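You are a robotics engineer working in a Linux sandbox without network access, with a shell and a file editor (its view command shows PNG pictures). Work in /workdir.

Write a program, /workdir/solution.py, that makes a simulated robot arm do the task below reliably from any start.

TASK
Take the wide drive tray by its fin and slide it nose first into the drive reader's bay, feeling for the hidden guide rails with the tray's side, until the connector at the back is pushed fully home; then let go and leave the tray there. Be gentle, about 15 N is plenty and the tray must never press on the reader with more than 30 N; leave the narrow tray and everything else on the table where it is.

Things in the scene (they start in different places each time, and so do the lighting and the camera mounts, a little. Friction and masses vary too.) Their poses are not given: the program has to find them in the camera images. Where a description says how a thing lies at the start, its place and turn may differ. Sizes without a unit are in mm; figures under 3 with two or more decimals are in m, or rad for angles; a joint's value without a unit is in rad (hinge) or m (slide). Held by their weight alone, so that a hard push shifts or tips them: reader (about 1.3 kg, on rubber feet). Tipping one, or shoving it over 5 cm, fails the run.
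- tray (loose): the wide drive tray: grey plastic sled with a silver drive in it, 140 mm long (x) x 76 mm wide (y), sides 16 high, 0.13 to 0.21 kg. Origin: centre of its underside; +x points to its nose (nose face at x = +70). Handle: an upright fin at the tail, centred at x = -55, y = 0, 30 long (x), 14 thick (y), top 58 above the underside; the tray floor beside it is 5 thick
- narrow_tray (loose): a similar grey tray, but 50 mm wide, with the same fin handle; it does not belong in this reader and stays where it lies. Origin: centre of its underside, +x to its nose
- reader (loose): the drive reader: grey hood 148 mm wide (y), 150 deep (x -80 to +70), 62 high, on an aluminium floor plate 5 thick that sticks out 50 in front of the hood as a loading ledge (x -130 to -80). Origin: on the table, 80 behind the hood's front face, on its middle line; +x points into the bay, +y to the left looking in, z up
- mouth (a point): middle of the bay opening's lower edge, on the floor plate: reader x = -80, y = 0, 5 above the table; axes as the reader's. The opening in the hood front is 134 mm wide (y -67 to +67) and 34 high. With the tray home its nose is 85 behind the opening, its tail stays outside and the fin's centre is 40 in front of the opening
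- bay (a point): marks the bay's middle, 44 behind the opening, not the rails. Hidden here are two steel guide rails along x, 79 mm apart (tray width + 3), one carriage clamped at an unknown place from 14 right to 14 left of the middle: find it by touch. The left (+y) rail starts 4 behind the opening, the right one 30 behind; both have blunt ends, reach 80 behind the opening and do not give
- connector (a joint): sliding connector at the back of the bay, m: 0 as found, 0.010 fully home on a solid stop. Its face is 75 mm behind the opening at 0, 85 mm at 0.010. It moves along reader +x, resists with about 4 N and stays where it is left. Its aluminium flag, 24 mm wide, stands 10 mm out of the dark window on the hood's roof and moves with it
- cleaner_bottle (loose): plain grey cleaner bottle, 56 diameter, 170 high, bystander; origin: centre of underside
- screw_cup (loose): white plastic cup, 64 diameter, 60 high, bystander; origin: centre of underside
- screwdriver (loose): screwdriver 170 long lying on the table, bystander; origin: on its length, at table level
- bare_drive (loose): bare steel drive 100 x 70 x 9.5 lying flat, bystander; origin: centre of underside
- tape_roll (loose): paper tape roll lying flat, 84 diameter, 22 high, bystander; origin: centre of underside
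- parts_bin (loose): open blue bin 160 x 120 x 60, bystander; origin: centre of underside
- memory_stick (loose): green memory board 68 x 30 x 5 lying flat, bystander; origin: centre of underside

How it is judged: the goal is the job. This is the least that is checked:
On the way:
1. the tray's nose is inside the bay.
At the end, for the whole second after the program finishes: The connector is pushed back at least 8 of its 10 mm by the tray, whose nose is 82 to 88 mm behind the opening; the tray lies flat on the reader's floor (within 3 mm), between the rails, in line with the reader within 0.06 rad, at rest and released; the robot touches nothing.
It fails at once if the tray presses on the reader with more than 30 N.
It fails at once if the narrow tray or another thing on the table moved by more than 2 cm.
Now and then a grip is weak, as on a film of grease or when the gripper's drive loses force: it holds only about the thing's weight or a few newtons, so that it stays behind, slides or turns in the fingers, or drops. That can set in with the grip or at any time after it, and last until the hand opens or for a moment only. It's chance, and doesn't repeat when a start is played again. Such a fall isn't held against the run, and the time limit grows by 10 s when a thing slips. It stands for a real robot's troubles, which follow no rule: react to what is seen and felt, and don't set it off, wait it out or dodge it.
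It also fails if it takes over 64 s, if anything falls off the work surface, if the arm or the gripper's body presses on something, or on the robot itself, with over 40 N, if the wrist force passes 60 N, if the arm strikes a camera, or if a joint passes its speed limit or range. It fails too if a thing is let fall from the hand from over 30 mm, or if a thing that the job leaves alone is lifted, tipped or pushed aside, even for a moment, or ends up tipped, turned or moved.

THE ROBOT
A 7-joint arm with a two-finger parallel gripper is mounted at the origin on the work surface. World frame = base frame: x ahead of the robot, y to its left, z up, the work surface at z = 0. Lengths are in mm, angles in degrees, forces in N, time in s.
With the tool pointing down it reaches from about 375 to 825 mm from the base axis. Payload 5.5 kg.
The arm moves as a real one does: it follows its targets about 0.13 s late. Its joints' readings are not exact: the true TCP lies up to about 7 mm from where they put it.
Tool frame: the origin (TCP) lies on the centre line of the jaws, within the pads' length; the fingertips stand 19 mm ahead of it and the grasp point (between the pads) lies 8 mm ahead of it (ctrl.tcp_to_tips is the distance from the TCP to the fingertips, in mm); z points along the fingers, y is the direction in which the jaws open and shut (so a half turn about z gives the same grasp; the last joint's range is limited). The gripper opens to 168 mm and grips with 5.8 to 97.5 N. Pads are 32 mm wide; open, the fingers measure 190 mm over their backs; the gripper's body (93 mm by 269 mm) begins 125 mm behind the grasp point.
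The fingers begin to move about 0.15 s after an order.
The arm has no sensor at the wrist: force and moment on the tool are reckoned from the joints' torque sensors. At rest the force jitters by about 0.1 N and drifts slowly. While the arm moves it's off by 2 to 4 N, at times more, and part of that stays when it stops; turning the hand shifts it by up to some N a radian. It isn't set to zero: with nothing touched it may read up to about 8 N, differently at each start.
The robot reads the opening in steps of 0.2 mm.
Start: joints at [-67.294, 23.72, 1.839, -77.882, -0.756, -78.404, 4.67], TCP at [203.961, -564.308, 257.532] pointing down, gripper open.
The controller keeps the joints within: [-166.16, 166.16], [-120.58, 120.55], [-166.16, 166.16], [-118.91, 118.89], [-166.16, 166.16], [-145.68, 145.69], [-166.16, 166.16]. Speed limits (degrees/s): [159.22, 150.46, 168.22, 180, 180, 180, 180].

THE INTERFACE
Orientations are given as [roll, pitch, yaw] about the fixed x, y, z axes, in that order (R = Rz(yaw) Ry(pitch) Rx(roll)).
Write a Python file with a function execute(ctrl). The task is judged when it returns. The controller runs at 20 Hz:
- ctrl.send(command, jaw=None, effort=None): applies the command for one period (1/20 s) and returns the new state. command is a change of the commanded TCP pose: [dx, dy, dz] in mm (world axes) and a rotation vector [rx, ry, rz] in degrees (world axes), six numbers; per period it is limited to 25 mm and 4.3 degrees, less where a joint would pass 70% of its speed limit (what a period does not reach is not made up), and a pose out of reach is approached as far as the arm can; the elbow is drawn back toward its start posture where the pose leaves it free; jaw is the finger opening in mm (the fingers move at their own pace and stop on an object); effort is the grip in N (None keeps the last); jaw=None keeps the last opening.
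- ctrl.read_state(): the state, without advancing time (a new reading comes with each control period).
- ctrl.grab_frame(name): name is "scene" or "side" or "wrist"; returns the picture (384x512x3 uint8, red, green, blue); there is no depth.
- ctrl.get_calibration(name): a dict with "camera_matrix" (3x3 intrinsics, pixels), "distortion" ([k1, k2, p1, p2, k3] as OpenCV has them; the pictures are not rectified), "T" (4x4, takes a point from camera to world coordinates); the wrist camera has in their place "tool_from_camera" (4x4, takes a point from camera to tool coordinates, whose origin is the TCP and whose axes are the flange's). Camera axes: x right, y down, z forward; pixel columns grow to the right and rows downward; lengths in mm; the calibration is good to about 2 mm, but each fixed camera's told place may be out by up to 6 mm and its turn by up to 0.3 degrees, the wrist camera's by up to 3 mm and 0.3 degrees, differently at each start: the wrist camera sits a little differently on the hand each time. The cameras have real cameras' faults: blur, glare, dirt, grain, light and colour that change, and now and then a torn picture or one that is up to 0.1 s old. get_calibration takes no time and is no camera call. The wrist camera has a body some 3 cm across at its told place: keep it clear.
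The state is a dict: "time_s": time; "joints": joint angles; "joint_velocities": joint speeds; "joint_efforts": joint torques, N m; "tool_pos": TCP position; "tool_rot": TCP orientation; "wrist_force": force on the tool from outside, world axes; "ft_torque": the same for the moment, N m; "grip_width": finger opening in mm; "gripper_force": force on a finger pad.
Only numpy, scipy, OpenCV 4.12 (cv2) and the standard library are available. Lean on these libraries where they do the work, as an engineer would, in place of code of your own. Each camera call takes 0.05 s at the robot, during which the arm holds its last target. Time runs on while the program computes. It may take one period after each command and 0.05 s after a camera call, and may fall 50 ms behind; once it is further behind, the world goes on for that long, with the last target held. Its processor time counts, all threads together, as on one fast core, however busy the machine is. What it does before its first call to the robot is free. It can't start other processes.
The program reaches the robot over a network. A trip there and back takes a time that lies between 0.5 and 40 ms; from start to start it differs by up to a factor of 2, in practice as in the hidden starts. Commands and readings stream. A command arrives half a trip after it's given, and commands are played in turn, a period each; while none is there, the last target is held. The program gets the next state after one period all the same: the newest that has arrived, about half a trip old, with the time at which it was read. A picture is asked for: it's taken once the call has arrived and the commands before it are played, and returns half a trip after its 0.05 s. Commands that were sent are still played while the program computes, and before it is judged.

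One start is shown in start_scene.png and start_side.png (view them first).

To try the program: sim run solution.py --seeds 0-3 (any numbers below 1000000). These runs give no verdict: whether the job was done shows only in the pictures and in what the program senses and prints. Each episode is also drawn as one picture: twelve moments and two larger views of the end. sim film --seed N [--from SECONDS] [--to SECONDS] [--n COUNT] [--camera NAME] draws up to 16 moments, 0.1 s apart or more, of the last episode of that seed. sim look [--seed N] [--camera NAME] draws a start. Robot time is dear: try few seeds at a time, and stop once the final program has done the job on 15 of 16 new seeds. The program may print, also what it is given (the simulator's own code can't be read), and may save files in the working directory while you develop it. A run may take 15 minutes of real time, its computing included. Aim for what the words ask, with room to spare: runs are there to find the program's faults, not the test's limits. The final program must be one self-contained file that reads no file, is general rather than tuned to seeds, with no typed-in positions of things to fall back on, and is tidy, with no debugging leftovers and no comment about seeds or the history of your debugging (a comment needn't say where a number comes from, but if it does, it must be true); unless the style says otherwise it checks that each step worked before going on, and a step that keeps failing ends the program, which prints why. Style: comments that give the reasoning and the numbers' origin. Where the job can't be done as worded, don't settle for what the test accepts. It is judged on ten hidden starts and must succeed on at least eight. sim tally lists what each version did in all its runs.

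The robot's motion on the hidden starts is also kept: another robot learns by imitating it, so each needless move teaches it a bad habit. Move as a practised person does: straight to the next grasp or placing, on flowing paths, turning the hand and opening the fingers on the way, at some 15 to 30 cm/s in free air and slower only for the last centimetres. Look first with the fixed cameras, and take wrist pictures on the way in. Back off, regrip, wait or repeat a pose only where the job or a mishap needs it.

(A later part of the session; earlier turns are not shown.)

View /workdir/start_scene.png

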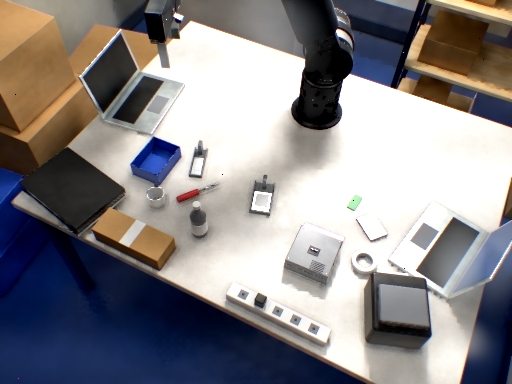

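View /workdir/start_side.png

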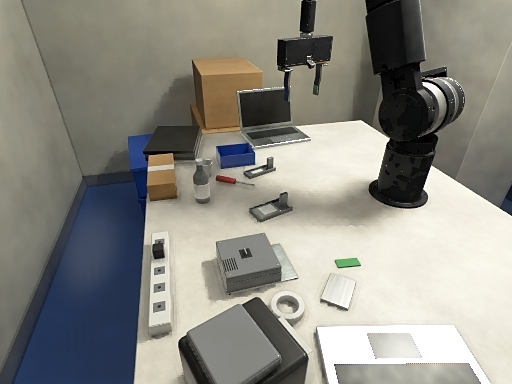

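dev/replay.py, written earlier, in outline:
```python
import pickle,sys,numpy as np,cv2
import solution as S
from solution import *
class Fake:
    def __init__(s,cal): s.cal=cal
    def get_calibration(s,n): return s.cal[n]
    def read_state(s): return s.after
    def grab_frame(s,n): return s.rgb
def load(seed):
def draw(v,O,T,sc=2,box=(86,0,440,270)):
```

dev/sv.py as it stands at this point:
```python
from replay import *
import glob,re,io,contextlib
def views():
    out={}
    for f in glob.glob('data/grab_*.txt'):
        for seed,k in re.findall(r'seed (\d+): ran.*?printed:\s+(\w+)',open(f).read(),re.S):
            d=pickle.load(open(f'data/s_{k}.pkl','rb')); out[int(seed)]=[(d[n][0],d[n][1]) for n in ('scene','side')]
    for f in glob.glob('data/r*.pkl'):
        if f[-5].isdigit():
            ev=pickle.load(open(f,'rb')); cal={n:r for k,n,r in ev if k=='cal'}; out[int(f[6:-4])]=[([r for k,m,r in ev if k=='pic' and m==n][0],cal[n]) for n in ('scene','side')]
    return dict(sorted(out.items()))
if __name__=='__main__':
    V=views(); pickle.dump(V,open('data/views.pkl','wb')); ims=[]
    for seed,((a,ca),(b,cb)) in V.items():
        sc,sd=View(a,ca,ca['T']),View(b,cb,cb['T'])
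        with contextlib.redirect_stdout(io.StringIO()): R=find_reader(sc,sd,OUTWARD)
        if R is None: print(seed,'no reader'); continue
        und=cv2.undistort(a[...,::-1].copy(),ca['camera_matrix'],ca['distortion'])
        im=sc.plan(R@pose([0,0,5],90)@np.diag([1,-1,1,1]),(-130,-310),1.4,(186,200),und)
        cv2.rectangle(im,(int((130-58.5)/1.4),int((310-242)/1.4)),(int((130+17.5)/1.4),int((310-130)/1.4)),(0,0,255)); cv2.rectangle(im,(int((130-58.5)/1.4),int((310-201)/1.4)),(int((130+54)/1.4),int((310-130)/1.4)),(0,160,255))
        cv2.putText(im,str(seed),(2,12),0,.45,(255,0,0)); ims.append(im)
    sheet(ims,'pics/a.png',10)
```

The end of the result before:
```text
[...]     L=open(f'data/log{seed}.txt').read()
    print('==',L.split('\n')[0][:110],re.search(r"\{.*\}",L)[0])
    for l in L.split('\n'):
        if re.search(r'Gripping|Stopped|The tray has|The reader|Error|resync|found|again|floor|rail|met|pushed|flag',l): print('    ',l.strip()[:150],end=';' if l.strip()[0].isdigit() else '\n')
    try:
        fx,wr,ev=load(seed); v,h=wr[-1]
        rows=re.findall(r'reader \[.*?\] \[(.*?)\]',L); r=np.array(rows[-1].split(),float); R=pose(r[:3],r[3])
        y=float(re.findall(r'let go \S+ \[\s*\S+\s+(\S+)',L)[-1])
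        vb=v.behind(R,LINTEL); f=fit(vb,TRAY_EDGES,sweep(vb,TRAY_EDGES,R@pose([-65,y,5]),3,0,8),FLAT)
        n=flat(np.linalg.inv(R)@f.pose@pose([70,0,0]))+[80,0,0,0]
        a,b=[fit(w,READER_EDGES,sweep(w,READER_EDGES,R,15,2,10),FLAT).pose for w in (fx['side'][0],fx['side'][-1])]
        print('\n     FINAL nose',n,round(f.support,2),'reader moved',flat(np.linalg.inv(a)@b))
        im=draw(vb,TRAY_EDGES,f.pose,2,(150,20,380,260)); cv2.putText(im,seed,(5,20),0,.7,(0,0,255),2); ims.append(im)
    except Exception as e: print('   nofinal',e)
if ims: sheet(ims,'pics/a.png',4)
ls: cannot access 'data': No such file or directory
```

```bash
cd /workdir && cp solution.py dev/sol_v1.py && cat > dev/s1.py <<'E'
from replay import *
import time
V=pickle.load(open('data/views.pkl','rb'))
for seed,((a,ca),(b,cb)) in V.items():
    sc,sd=View(a,ca,ca['T']),View(b,cb,cb['T'])
    print('seed',seed); t=time.process_time()
    T=find_tray(sc,sd,OUTWARD); R=find_reader(sc,sd,OUTWARD)
    print('  ->',None if T is None else flat(T),None if R is None else flat(R),round(time.process_time()-t,2))
E
python dev/s1.py > data/s1.txt; grep -A6 -E 'seed (104|200|203)$' data/s1.txt; grep -- '->' data/s1.txt; grep ' reader' data/s1.txt
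python - <<'E'
import pickle,cv2,numpy as np
V=pickle.load(open('/workdir/data/views.pkl','rb'))
cv2.imwrite('/workdir/pics/a.png',np.vstack([np.hstack([V[s][i][0][...,::-1] for s in (104,200,203)]) for i in (0,1)]))
E
```

View /workdir/pics/a.png

```text
seed 104
  tray cand [ 772. -299.    0.  -37.] 0.59 0.52
  tray cand [ 553. -133.    0.    7.] 0.59 0.69
  tray cand [432. 340.   0.  43.] 0.47 0.35
  reader [1.86, 1.34, 1.14, 1.19] [681.  119.5  -0.   -9.5] 0.58 [672.8 114.9  -0.   -8.2] 0.41
  -> None [680.99 119.52  -0.    -9.54] 0.44
seed 105
--
seed 200
  tray cand [ 464. -338.    0.    0.] 0.87 0.68
  tray cand [ 753. -141.    0.  -49.] 0.45 0.42
  tray cand [550. -66.   0.  -3.] 0.55 0.64
  reader [1.05, 1.08, 1.1, 0.99] [442.1  -3.9  -0.  -48.4] 0.14 [428.4  -4.7   0.  -45.1] 0.13
  -> [ 464. -338.    0.    0.] None 0.42
seed 201
--
seed 203
  tray cand [ 754. -170.    0.  -49.] 0.46 0.41
  tray cand [333. 172.   0. -49.] 0.48 0.48
  tray cand [410. 359.   0.  39.] 0.36 0.3
  reader [0.95, 1.05, 0.97, 1.35] [698.4  39.2  -0.   -8. ] 0.35 [687.3  43.2  -0.   -6.6] 0.66
  -> None None 0.44
seed 204
  -> [ 479.83 -259.76    0.    -13.  ] [674.66  52.94  -0.   -11.24] 0.38
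  -> [ 488. -170.    0.    0.] [634.2  101.31   0.    11.49] 0.54
  -> [559.8  -98.22   0.     6.  ] [601.2   71.82   0.    -9.53] 0.51
  -> [ 475.89 -298.1     0.     -3.  ] [715.2   88.13   0.     1.73] 0.41
  -> [ 462.11 -222.21    0.      3.  ] [645.8  125.6   -0.    -9.65] 0.47
  -> [ 433.28 -189.15    0.      4.  ] [575.3  120.67   0.    -5.16] 0.39
  -> [ 478. -236.    0.    0.] [631.45 224.66  -0.    -2.93] 0.43
  -> [ 466.49 -336.62   -0.    -16.  ] [674.61  69.67   0.     1.05] 0.49
  -> [ 451.15 -306.69    0.    -20.  ] [715.8   88.76  -0.     6.22] 0.45
  -> [ 527.95 -130.21    0.    -36.  ] [700.29  57.39   0.     6.5 ] 0.41
  -> [ 396.22 -337.8     0.     -6.  ] [673.95 146.23  -0.    -8.47] 0.52
  -> [ 501.58 -381.57    0.     20.  ] [672.66  99.99  -0.   -10.53] 0.42
  -> [470.31 -62.17   0.    27.  ] [653.54 253.83  -0.    -7.57] 0.45
  -> [ 554.98 -340.85    0.     17.  ] [714.42  63.15   0.    -5.94] 0.42
  -> [453.96 -41.66   0.   -17.  ] [695.19  43.1    0.     5.25] 0.49
  -> [ 563.04 -338.88    0.     10.  ] [662.83 179.56  -0.   -10.61] 0.43
  -> [506. -56.   0.  -3.] [624.05 213.9   -0.   -10.73] 0.53
  -> [508.9 -63.2   0.   37. ] [633.03 263.54  -0.     2.08] 0.4
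  -> [518.38 -70.99   0.    17.  ] [647.15 241.43  -0.    -4.77] 0.43
  -> [ 418. -220.    0.    3.] [667.32 246.48  -0.     8.62] 0.49
  -> None [680.99 119.52  -0.    -9.54] 0.44
  -> [ 523.9  -266.58    0.     10.  ] [681.33 167.17   0.     0.09] 0.51
  -> [ 506.01 -267.06    0.    -20.  ] [687.2   83.82   0.     7.8 ] 0.47
  -> [ 427.91 -300.36    0.    -20.  ] [633.88 247.15  -0.     5.73] 0.46
  -> [ 570.52 -310.39    0.    -13.  ] [647.43 117.63   0.    -3.75] 0.49
  -> [ 540.85 -132.53    0.     -7.  ] [704.16 150.81  -0.    -4.38] 0.46
  -> [ 432.4  -332.85   -0.    -16.  ] [706.    69.31   0.     0.21] 0.53
  -> [423.03 -40.66   0.     7.  ] [636.42 210.91  -0.     3.58] 0.5
  -> [ 464. -338.    0.    0.] None 0.42
  -> None [681.57  47.54  -0.     1.92] 0.48
  -> [ 500.  -187.9    0.    -3. ] [642.92 187.32  -0.     1.44] 0.45
  -> None None 0.44
  -> [ 418.08 -321.98    0.    -10.  ] [605.9  224.71   0.     5.64] 0.37
  -> [ 440.06 -104.6     0.    -13.  ] [609.43  89.51   0.    -7.79] 0.5
  -> [ 556.  -380.1    0.     3. ] [652.37 261.06  -0.    -4.56] 0.46
  -> [ 468.  -236.1    0.     3. ] [656.45 212.99   0.     5.28] 0.46
  -> [573.27 -74.99   0.     7.  ] [641.32 265.27  -0.     1.13] 0.45
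  -> [462.06 -49.59   0.    -7.  ] [575.6  196.33   0.   -11.61] 0.46
  -> [481.83  15.9    0.    40.  ] [658.66 255.58   0.     2.8 ] 0.4
  -> [ 441.22 -234.86    0.    -23.  ] [688.01  54.3   -0.     3.52] 0.47
  -> [ 482.41 -258.72    0.     20.  ] [672.15  94.51  -0.   -10.98] 0.47
  -> [429.85   1.26   0.    13.  ] [704.61 163.16   0.    -2.65] 0.5
  -> [462.21 -13.61   0.    40.  ] [675.51 193.85  -0.    -9.1 ] 0.43
  -> [ 435.01 -248.83    0.     30.  ] [670.43 151.69  -0.     8.27] 0.41
  -> [ 527.71 -185.16   -0.    -16.  ] [707.45  42.82  -0.    10.77] 0.43
  -> [ 564.81 -269.05    0.     17.  ] [678.15  64.79  -0.     3.58] 0.41
  -> [ 462.75 -114.7     0.    -13.  ] [669.12 197.82  -0.     3.25] 0.47
  -> [ 498.08 -143.19    0.      7.  ] [592.76 175.98  -0.    11.56] 0.38
  -> [424.  -52.1   0.    3. ] [683.85 197.79   0.     9.32] 0.42
  -> [ 453.64 -247.02    0.    -13.  ] [645.2  130.87   0.     4.34] 0.49
  -> [ 404. -204.    0.    0.] [645.65  90.19   0.    -9.17] 0.5
  -> [545.87 -29.29   0.    17.  ] [680.64 163.18   0.    -4.89] 0.4
  -> [514.89  -8.22   0.    10.  ] [603.88 177.09   0.    -8.9 ] 0.4
  -> [ 565.8  -278.98    0.    -13.  ] [674.67 109.29   0.    -6.8 ] 0.58
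  -> [ 446. -226.    0.    0.] [589.58 147.05   0.     7.73] 0.48
  -> [433.23   6.38   0.   -13.  ] [690.26  83.95   0.    -3.04] 0.46
  -> [ 529.21 -273.49    0.    -23.  ] [691.97 106.07   0.    -5.37] 0.4
  -> [ 536.68 -120.24    0.     13.  ] [689.62 115.92  -0.    -2.63] 0.38
  -> [ 455.89 -343.      0.    -33.  ] [702.81  56.41  -0.    11.08] 0.47
  -> [ 428.19 -121.01    0.     27.  ] [687.18 144.88   0.    -2.26] 0.5
  -> [ 508.51 -148.78    0.    -17.  ] [675.97 244.57   0.    -5.7 ] 0.47
  -> [469.92 -32.58   0.   -17.  ] [568.99 231.57  -0.    -1.39] 0.42
  -> [480.1   25.89   0.    -3.  ] [650.25 233.07  -0.    -4.35] 0.42
  -> [ 423.98 -273.6     0.     20.  ] [702.71  17.25   0.    -9.24] 0.51
  reader [1.75, 1.19, 1.05, 1.03] [674.7  52.9  -0.  -10.4] 0.58 [687.1  58.1  -0.  -12. ] 0.76
  reader [1.81, 1.04, 1.15, 1.03] [634.2 101.3   0.   10.4] 0.68 [632.1 100.9   0.   12.5] 0.54
  reader [1.65, 1.08, 0.91, 1.16] [601.2  71.8   0.   -9.9] 0.64 [609.9  74.8   0.   -9.1] 0.69
  reader [1.79, 1.13, 1.11, 1.07] [715.2  88.1   0.    1.9] 0.53 [711.2  86.5   0.    1.6] 0.74
  reader [1.41, 0.95, 0.99, 1.09] [645.8 125.6  -0.   -9.4] 0.62 [656.3 128.6  -0.   -9.9] 0.58
  reader [1.78, 1.08, 0.97, 1.03] [575.3 120.7   0.   -4.8] 0.63 [582.9 128.7  -0.   -5.5] 0.55
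  reader [1.63, 1.18, 0.95, 0.83] [631.5 224.7  -0.   -3.1] 0.57 [627.6 229.2  -0.   -2.7] 0.56
  reader [1.7, 1.14, 1.14, 0.94] [674.6  69.7   0.    0.7] 0.52 [682.6  66.8  -0.    1.4] 0.72
  reader [1.74, 1.12, 0.97, 1.07] [715.8  88.8  -0.    5.3] 0.58 [705.9  82.2  -0.    7.2] 0.63
  reader [1.25, 1.71, 1.06, 1.06] [700.3  57.4   0.    6.4] 0.55 [710.1  68.2  -0.    6.5] 0.61
  reader [1.82, 1.15, 1.03, 1.04] [673.9 146.2  -0.   -8.6] 0.65 [670.2 147.2  -0.   -8.3] 0.77
  reader [1.56, 1.1, 1.12, 0.81] [672.7 100.   -0.  -10.8] 0.55 [682.   98.2  -0.  -10.3] 0.72
  reader [1.83, 1.07, 1.16, 1.07] [653.5 253.8  -0.   -8.2] 0.58 [648.  251.9  -0.   -6.9] 0.78
  reader [1.83, 1.16, 1.11, 0.94] [714.4  63.1   0.   -6.4] 0.77 [714.   62.6   0.   -5.5] 0.7
  reader [1.49, 1.14, 1.03, 1.07] [695.2  43.1   0.    5.4] 0.56 [695.8  30.    0.    5.1] 0.57
  reader [1.86, 1.14, 1.02, 1.1] [662.8 179.6  -0.  -11. ] 0.54 [657.7 178.1  -0.  -10.2] 0.68
  reader [1.73, 1.21, 1.08, 0.97] [624.1 213.9  -0.  -11. ] 0.65 [629.1 213.5  -0.  -10.5] 0.77
  reader [1.78, 1.23, 1.2, 1.09] [633.  263.5  -0.    2.2] 0.55 [632.8 258.6  -0.    2. ] 0.52
  reader [1.89, 1.09, 1.13, 1.11] [647.2 241.4  -0.   -5.3] 0.6 [650.9 230.4  -0.   -4.2] 0.63
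  reader [1.66, 1.09, 1.08, 0.86] [667.3 246.5  -0.    8.5] 0.53 [663.4 256.   -0.    8.7] 0.54
  reader [1.86, 1.34, 1.14, 1.19] [681.  119.5  -0.   -9.5] 0.58 [672.8 114.9  -0.   -8.2] 0.41
  reader [1.81, 1.07, 1.07, 1.13] [681.3 167.2   0.    0. ] 0.6 [685.  169.3  -0.    0.1] 0.66
  reader [1.65, 1.05, 1.07, 1.06] [687.2  83.8   0.    7.2] 0.62 [691.3  86.4   0.    8.4] 0.62
  reader [1.45, 0.94, 1.07, 1.08] [633.9 247.2  -0.    4.9] 0.57 [628.8 253.3  -0.    6.5] 0.55
  reader [1.73, 1.14, 0.93, 1.12] [647.4 117.6   0.   -4. ] 0.62 [661.1 123.1  -0.   -3.5] 0.75
  reader [1.57, 1.03, 1.18, 1.13] [704.2 150.8  -0.   -4.9] 0.56 [702.6 148.7  -0.   -3.9] 0.65
  reader [1.83, 1.15, 1.09, 0.93] [706.   69.3   0.    0.1] 0.6 [705.   43.7   0.    0.3] 0.81
  reader [1.84, 1.25, 1.15, 1.05] [636.4 210.9  -0.    3.5] 0.6 [648.3 207.1  -0.    3.6] 0.62
  reader [1.05, 1.08, 1.1, 0.99] [442.1  -3.9  -0.  -48.4] 0.14 [428.4  -4.7   0.  -45.1] 0.13
  reader [1.26, 1.52, 1.03, 1.15] [681.6  47.5  -0.    1.4] 0.59 [687.5  52.7  -0.    2.5] 0.62
  reader [1.76, 1.21, 1.0, 1.01] [642.9 187.3  -0.    0.1] 0.6 [644.  198.5  -0.    2.8] 0.55
  reader [0.95, 1.05, 0.97, 1.35] [698.4  39.2  -0.   -8. ] 0.35 [687.3  43.2  -0.   -6.6] 0.66
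  reader [1.7, 1.11, 1.12, 1.02] [605.9 224.7   0.    5.4] 0.6 [606.2 224.3  -0.    5.9] 0.68
  reader [1.56, 1.17, 1.12, 0.79] [609.4  89.5   0.   -7.9] 0.53 [619.6  99.   -0.   -7.7] 0.58
  reader [1.08, 1.36, 1.1, 0.98] [652.4 261.1  -0.   -5.3] 0.53 [652.6 257.5  -0.   -3.9] 0.63
  reader [1.74, 1.01, 1.15, 1.12] [656.5 213.    0.    5.3] 0.47 [668.  219.5  -0.    7.8] 0.49
  reader [1.84, 1.2, 1.17, 1.13] [641.3 265.3  -0.    1. ] 0.69 [648.8 258.3  -0.    1.3] 0.64
  reader [1.16, 1.07, 1.15, 0.86] [575.6 196.3   0.  -11.5] 0.48 [581.6 187.7  -0.  -11.7] 0.71
  reader [1.7, 1.14, 1.09, 1.15] [658.7 255.6   0.    2.4] 0.53 [659.8 248.3  -0.    3.3] 0.6
  reader [1.08, 1.08, 1.31, 1.06] [688.   54.3  -0.    2.8] 0.62 [688.2  58.2   0.    4.2] 0.67
  reader [1.63, 1.08, 0.88, 1.1] [672.1  94.5  -0.  -11.3] 0.72 [680.4 103.2  -0.  -10.6] 0.76
  reader [1.6, 1.15, 0.97, 1.13] [704.6 163.2   0.   -2.7] 0.61 [691.  158.5   0.   -2.6] 0.72
  reader [1.87, 1.1, 1.17, 0.89] [675.5 193.9  -0.   -9.6] 0.56 [676.7 196.4  -0.   -8.6] 0.74
  reader [1.7, 0.9, 1.08, 1.07] [670.4 151.7  -0.    7.8] 0.67 [671.4 144.5   0.    8.7] 0.71
  reader [1.68, 1.02, 1.13, 1.01] [707.5  42.8  -0.    9.7] 0.77 [704.9  43.7  -0.   11.8] 0.68
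  reader [1.62, 1.4, 1.04, 1.13] [678.2  64.8  -0.    2.9] 0.57 [674.6  48.9  -0.    4.3] 0.53
  reader [1.75, 0.95, 1.1, 1.04] [669.1 197.8  -0.    3. ] 0.76 [665.6 192.2  -0.    3.5] 0.62
  reader [1.75, 1.13, 0.9, 1.05] [592.8 176.   -0.   11.5] 0.54 [597.6 175.8  -0.   11.6] 0.54
  reader [1.78, 1.19, 1.14, 1.12] [683.8 197.8   0.    8.9] 0.7 [683.3 186.   -0.    9.7] 0.74
  reader [1.8, 1.12, 1.15, 1.12] [645.2 130.9   0.    3.3] 0.65 [641.3 143.2  -0.    5.3] 0.63
  reader [1.83, 1.16, 1.11, 1.05] [645.7  90.2   0.   -9.4] 0.59 [643.5  90.    0.   -8.9] 0.79
  reader [1.72, 1.13, 1.11, 1.12] [680.6 163.2   0.   -5.6] 0.6 [681.2 168.    0.   -4.2] 0.66
  reader [1.74, 1.18, 1.07, 0.81] [603.9 177.1   0.   -9.2] 0.59 [598.5 178.9   0.   -8.6] 0.62
  reader [1.85, 1.03, 1.13, 1.12] [674.7 109.3   0.   -7.1] 0.63 [672.8 109.   -0.   -6.5] 0.77
  reader [1.42, 1.12, 1.08, 0.98] [589.6 147.1   0.    7. ] 0.52 [585.7 139.5  -0.    8.5] 0.65
  reader [1.54, 1.18, 1.15, 1.15] [690.3  83.9   0.   -3. ] 0.48 [688.4  80.6   0.   -3. ] 0.66
  reader [1.84, 1.14, 1.16, 0.89] [692.  106.1   0.   -6.2] 0.54 [693.  103.1  -0.   -4.6] 0.7
  reader [1.77, 1.26, 1.17, 1.04] [689.6 115.9  -0.   -3.1] 0.6 [680.  117.8  -0.   -2.1] 0.61
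  reader [1.72, 1.09, 0.97, 1.17] [702.8  56.4  -0.   10.4] 0.54 [699.7  63.7  -0.   11.8] 0.61
  reader [1.5, 1.11, 1.14, 1.13] [687.2 144.9   0.   -2.6] 0.55 [686.4 144.2  -0.   -1.9] 0.68
  reader [1.87, 1.29, 1.19, 1.15] [676.  244.6   0.   -5.9] 0.48 [674.1 238.1   0.   -5.5] 0.55
  reader [1.79, 1.17, 1.08, 1.01] [569.  231.6  -0.   -1.7] 0.49 [572.7 235.3  -0.   -1.1] 0.59
  reader [1.14, 1.29, 1.12, 1.08] [650.2 233.1  -0.   -4.9] 0.71 [649.9 224.3  -0.   -3.8] 0.63
  reader [1.75, 1.07, 1.08, 0.95] [702.7  17.3   0.   -9.7] 0.61 [707.6  26.4   0.   -8.8] 0.69
```

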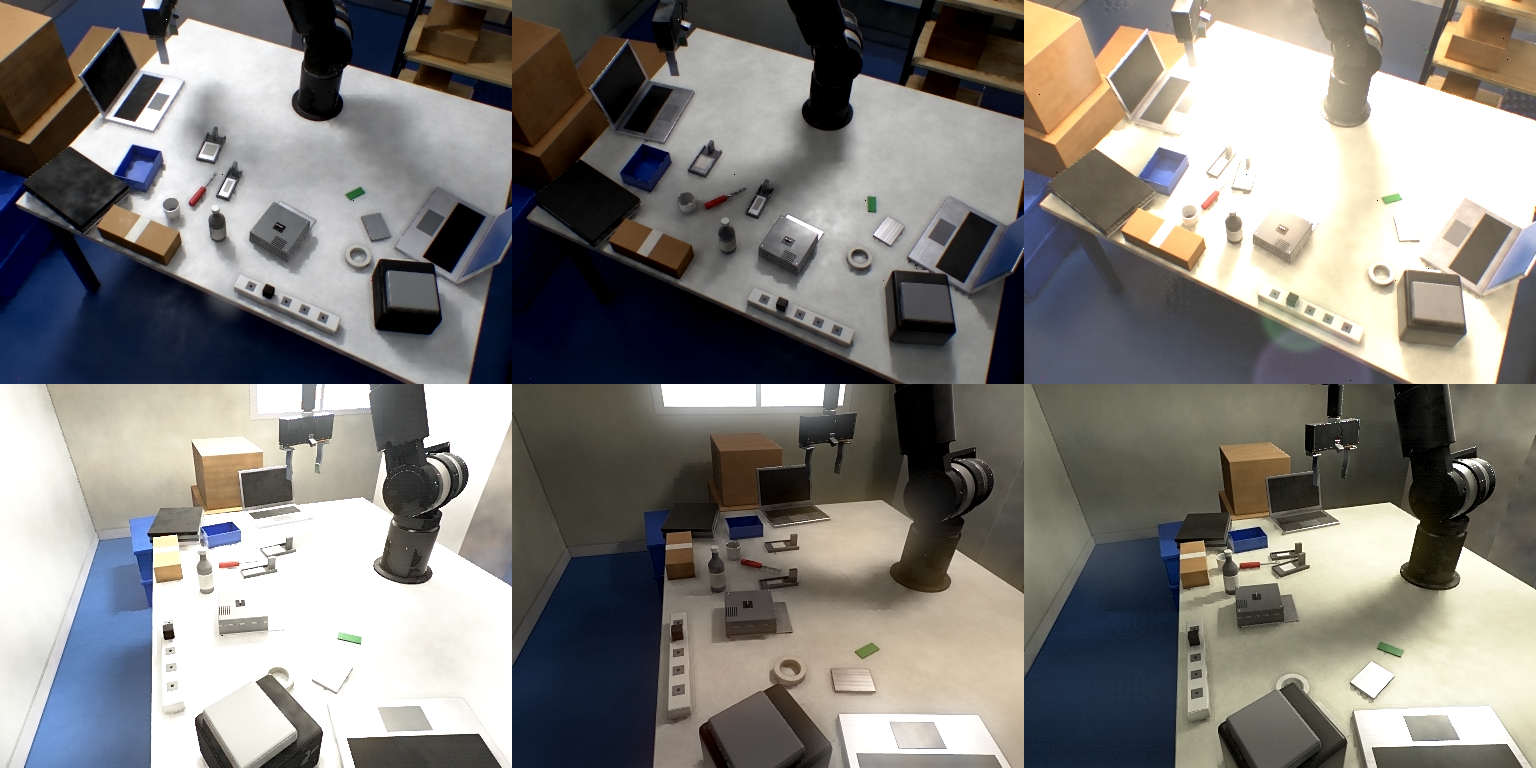

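```bash
cd /workdir && cat > dev/s2.py <<'E'
from replay import *
import time,re
V=pickle.load(open('data/views.pkl','rb'))
def match2(view, look, centre, span, yaws, step, count=1, hp=0, log=False, soft=0):
    x0, x1, y0, y1 = look.limits
    margin = int(span / step)
    size = np.array([(x1 - x0) // step, (y1 - y0) // step], int)
    inside = np.zeros_like(view.gray); inside[30:-30, 30:-30] = 1
    found = []
    img=np.log(view.gray+10) if log else view.gray
    def f(a):
        if hp: a=a-cv2.GaussianBlur(a,(0,0),hp/step,borderType=cv2.BORDER_REPLICATE)
        return a
    for yaw in yaws:
        frame = pose(np.add(centre, [0, 0, look.z]), yaw)
        ray = (frame[:3, 3] - view.eye) @ frame[:3, :3]
        template = np.ones(3 * size[::-1], np.float32)
        for corners, shade in look.parts:
            xy = corners[:, :2] - np.outer(corners[:, 2] - look.z, ray[:2] / ray[2])
            pixels = ((xy - [x0, y0]) * 3 / step + 1).round().astype(np.int32)
            cv2.fillConvexPoly(template, cv2.convexHull(pixels), shade)
        template = cv2.GaussianBlur(cv2.resize(template, size, interpolation=cv2.INTER_AREA),(0,0),.8)
        if log: template=np.log(template+.06)
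        plan = view.plan(frame, np.array([x0, y0]) - margin * step, step, size + 2 * margin,img)
        score = cv2.matchTemplate(f(plan), f(template), cv2.TM_CCOEFF_NORMED)
        score *= view.plan(frame, (-margin * step,) * 2, step, score.shape[::-1], inside)
        for _ in range(count):
            _, best, _, at = cv2.minMaxLoc(score)
            found.append((best, frame @ pose([*(np.array(at) - margin) * step, -look.z])))
            cv2.circle(score, at, int(50 / step), -1, -1)
    kept = []
    for score, T in sorted(found, key=lambda f: -f[0]):
        if all(np.linalg.norm(T[:3, 3] - other[:3, 3]) > 50 for _, other in kept):
            kept.append((score, T))
    return kept[:count]
GT={}
for seed,t,r in re.findall(r'seed (\d+)\n.*?-> (None|\[.*?\]) (None|\[.*?\])',open('data/s1.txt').read(),re.S):
    GT[int(seed)]=[None if x=='None' else np.array(x[1:-1].split(),float) for x in (t,r)]
VV={s:[View(a,c,c['T']) for a,c in v] for s,v in V.items()}
if __name__=='__main__':
  for s in (104,200,201,203):
    for v in VV[s]:
        print(s,'tray',[(round(c,2),flat(T).round()) for c,T in match2(v,WIDE,WORK_CENTRE,WORK_SPAN,OUTWARD,4,3,12,True)])
        print(s,'reader',[(round(c,2),flat(T).round()) for c,T in match2(v,READER,WORK_CENTRE,WORK_SPAN,OUTWARD,4,3,12,True)])
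E
python dev/s2.py; grep -A5 'seed 201' data/s1.txt
python - <<'E'
import pickle,cv2,numpy as np
V=pickle.load(open('/workdir/data/views.pkl','rb'))
cv2.imwrite('/workdir/pics/a.png',np.vstack([np.hstack([cv2.resize(V[s][i][0][100:280,130:370,::-1],None,fx=2.2,fy=2.2,interpolation=cv2.INTER_CUBIC) for s in (201,203,200)]) for i in (0,1)]))
E
```

View /workdir/pics/a.png

```text
104 tray [(0.61, array([ 425., -282.,    0.,   10.])), (0.5, array([491., 394.,   0.,  40.])), (0.44, array([ 871., -532.,    0.,  -10.]))]
104 reader [(0.75, array([681., 119.,   0., -10.])), (0.42, array([910., 184.,   0.,   0.])), (0.33, array([ 442., -377.,    0.,   10.]))]
104 tray [(0.6, array([ 414., -288.,    0.,   10.])), (0.43, array([688., 228.,   0., -10.])), (0.41, array([704., 431.,   0.,  20.]))]
104 reader [(0.45, array([672., 117.,   0., -10.])), (0.45, array([896., 203.,   0.,  10.])), (0.37, array([-66., -94.,   0., -40.]))]
200 tray [(0.72, array([ 462., -336.,    0.,    0.])), (0.43, array([679., 511.,   0.,  20.])), (0.42, array([ 870., -208.,    0.,    0.]))]
200 reader [(0.51, array([694., 108.,   0.,   0.])), (0.31, array([638., 338.,   0., -10.])), (0.29, array([912., 182.,   0.,  10.]))]
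200 tray [(0.72, array([ 462., -312.,    0.,    0.])), (0.51, array([776., 466.,   0.,  20.])), (0.51, array([550., -28.,   0.,   0.]))]
200 reader [(0.42, array([690., 126.,   0., -10.])), (0.36, array([ 696., -160.,    0.,  -10.])), (0.34, array([ 825., -373.,    0.,  -10.]))]
201 tray [(0.58, array([505., 410.,   0., -10.])), (0.58, array([457., -73.,   0.,  10.])), (0.46, array([ 871., -528.,    0.,  -10.]))]
201 reader [(0.52, array([682.,  52.,   0.,   0.])), (0.33, array([ 4., 17.,  0., 30.])), (0.32, array([ 903., -395.,    0.,  -10.]))]
201 tray [(0.67, array([461., -69.,   0.,  10.])), (0.51, array([ 489., -318.,    0.,  -20.])), (0.5, array([674., 112.,   0.,   0.]))]
201 reader [(0.55, array([686.,  56.,   0.,   0.])), (0.47, array([ 642., -422.,    0.,  -10.])), (0.39, array([ 632., -489.,    0.,  -20.]))]
203 tray [(0.46, array([ 654., -448.,    0.,    0.])), (0.44, array([ 882., -534.,    0.,  -10.])), (0.38, array([684., 509.,   0.,  20.]))]
203 reader [(0.47, array([700.,  43.,   0., -10.])), (0.36, array([ 790., -274.,    0.,  -10.])), (0.35, array([746., 420.,   0.,  20.]))]
203 tray [(0.7, array([ 503., -195.,    0.,   10.])), (0.51, array([777., 453.,   0.,  20.])), (0.48, array([709., 428.,   0.,  20.]))]
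203 reader [(0.47, array([688.,  45.,   0., -10.])), (0.37, array([ 633., -448.,    0.,   10.])), (0.34, array([ -74., -103.,    0.,  -40.]))]
seed 201
  tray cand [ 778. -204.    0.  -23.] 0.43 0.38
  tray cand [ 477. -340.    0.  -26.] 0.62 0.67
  tray cand [ 588. -456.    0.   46.] 0.45 0.43
  reader [1.26, 1.52, 1.03, 1.15] [681.6  47.5  -0.    1.4] 0.59 [687.5  52.7  -0.    2.5] 0.62
  -> None [681.57  47.54  -0.     1.92] 0.48
```

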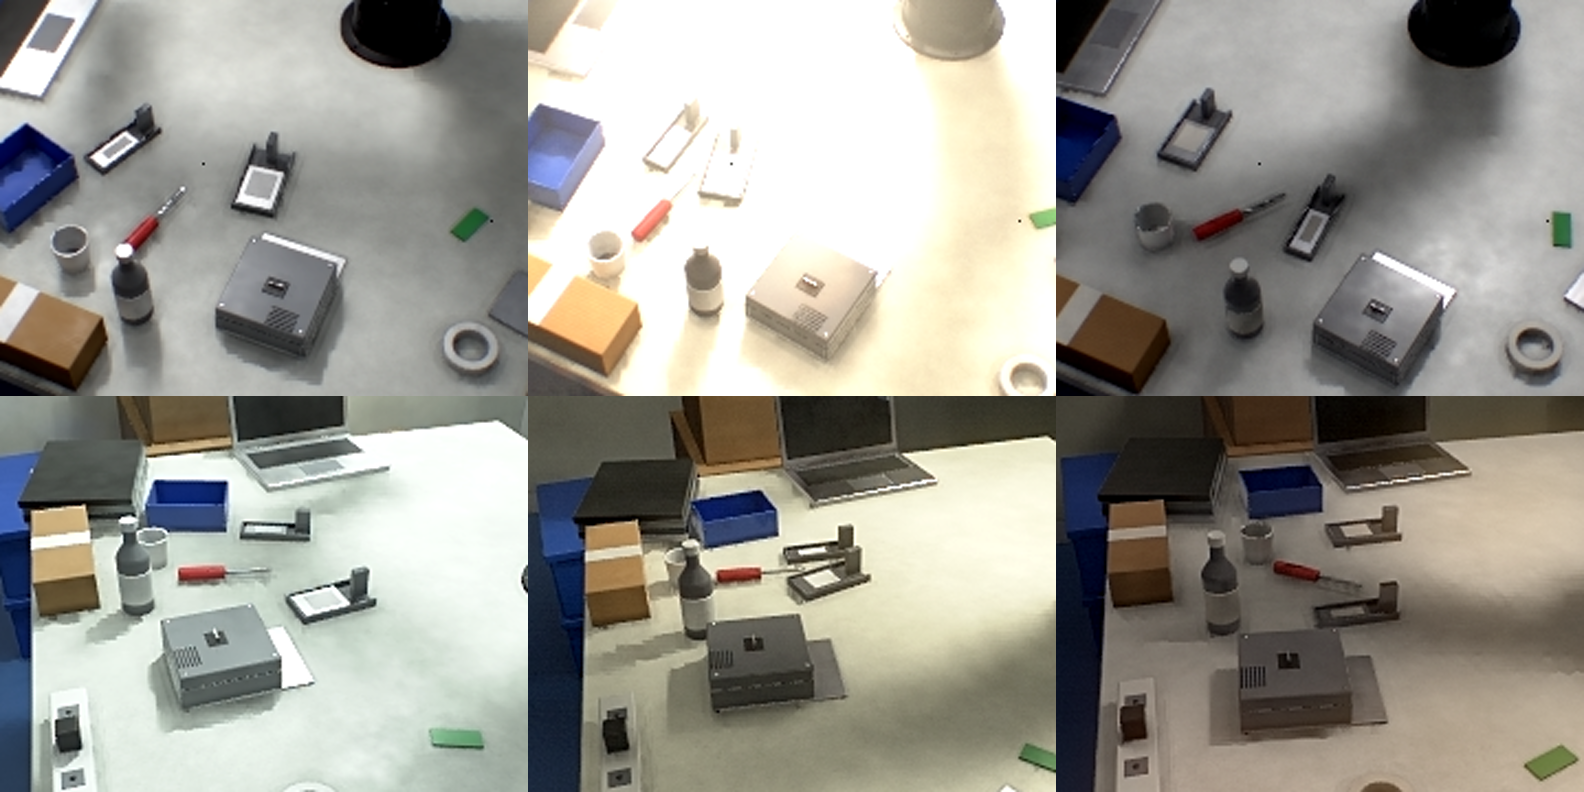

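```bash
cd /workdir && cat > dev/s3.py <<'E'
from s2 import *
from multiprocessing import Pool
GT[104][0]=np.array([425,-282,0,10.]); GT[201][0]=np.array([457,-73,0,10.]); GT[203][0]=np.array([503,-195,0,10.]); GT[200][1]=np.array([694,108,0,0.]); GT[203][1]=np.array([698,40,0,-8.])
def one(a):
    name,look,k,hp,log,step=a; M=[]
    for s,vs in VV.items():
        row=[];L=[]
        for v in vs:
            c=match2(v,look,WORK_CENTRE,WORK_SPAN,OUTWARD,step,6,hp,log); L.append(c)
            d=[np.linalg.norm(T[:2,3]-GT[s][k][:2])<40 for _,T in c]
            rank=d.index(True) if any(d) else 9
            good=c[rank][0] if any(d) else 0; bad=max(x for (x,_),ok in zip(c,d) if not ok)
            row+=[rank,good-bad]
        M.append(row)
    M=np.array(M)
    return f"{name} hp{hp} log{log} step{step}: rank>0 {(M[:,[0,2]]>0).sum(0)} rank>2 {(M[:,[0,2]]>2).sum(0)} worst best-rank {M[:,[0,2]].min(1).max()} mean margin {M[:,[1,3]].mean(0)} min sum {np.sort(M[:,1]+M[:,3])[:4]}"
if __name__=='__main__':
    jobs=[(n,l,k,hp,log,4) for n,l,k in (('tray',WIDE,0),('reader',READER,1)) for hp,log in ((0,False),(8,False),(12,False),(20,False),(6,True),(12,True),(20,True))]
    with Pool(4) as p:
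        for r in p.map(one,jobs): print(r)
E
python dev/s3.py
```

```text
tray hp0 logFalse step4: rank>0 [6 0] rank>2 [3 0] worst best-rank 0.0 mean margin [0.18 0.22] min sum [-0.44  0.    0.05  0.08]
tray hp8 logFalse step4: rank>0 [15 13] rank>2 [12 11] worst best-rank 9.0 mean margin [0.06 0.05] min sum [-2.   -1.   -0.94 -0.82]
tray hp12 logFalse step4: rank>0 [14 13] rank>2 [12 10] worst best-rank 9.0 mean margin [0.07 0.06] min sum [-2.   -1.01 -0.98 -0.95]
tray hp20 logFalse step4: rank>0 [15  9] rank>2 [10  7] worst best-rank 4.0 mean margin [0.1  0.14] min sum [-1.18 -0.97 -0.93 -0.9 ]
tray hp6 logTrue step4: rank>0 [2 3] rank>2 [1 0] worst best-rank 0.0 mean margin [0.14 0.14] min sum [-0.33  0.02  0.07  0.08]
tray hp12 logTrue step4: rank>0 [2 1] rank>2 [1 0] worst best-rank 0.0 mean margin [0.23 0.21] min sum [-0.27  0.16  0.24  0.26]
tray hp20 logTrue step4: rank>0 [1 0] rank>2 [1 0] worst best-rank 0.0 mean margin [0.27 0.25] min sum [-0.29  0.25  0.29  0.31]
reader hp0 logFalse step4: rank>0 [ 7 28] rank>2 [2 8] worst best-rank 2.0 mean margin [ 0.11 -0.05] min sum [-0.86 -0.84 -0.71 -0.67]
reader hp8 logFalse step4: rank>0 [29 58] rank>2 [14 45] worst best-rank 9.0 mean margin [-0.1  -0.34] min sum [-1.84 -1.63 -1.1  -1.02]
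reader hp12 logFalse step4: rank>0 [24 54] rank>2 [11 37] worst best-rank 9.0 mean margin [-0.03 -0.26] min sum [-1.6  -1.03 -1.03 -1.01]
reader hp20 logFalse step4: rank>0 [14 50] rank>2 [ 7 24] worst best-rank 4.0 mean margin [ 0.06 -0.19] min sum [-1.09 -1.06 -1.   -0.81]
reader hp6 logTrue step4: rank>0 [ 1 27] rank>2 [ 1 13] worst best-rank 0.0 mean margin [ 0.11 -0.02] min sum [-0.25 -0.24 -0.2  -0.18]
reader hp12 logTrue step4: rank>0 [ 0 19] rank>2 [0 2] worst best-rank 0.0 mean margin [0.23 0.05] min sum [-0.12 -0.02  0.05  0.05]
reader hp20 logTrue step4: rank>0 [ 0 12] rank>2 [0 2] worst best-rank 0.0 mean margin [0.26 0.07] min sum [-0.19  0.    0.08  0.1 ]
```

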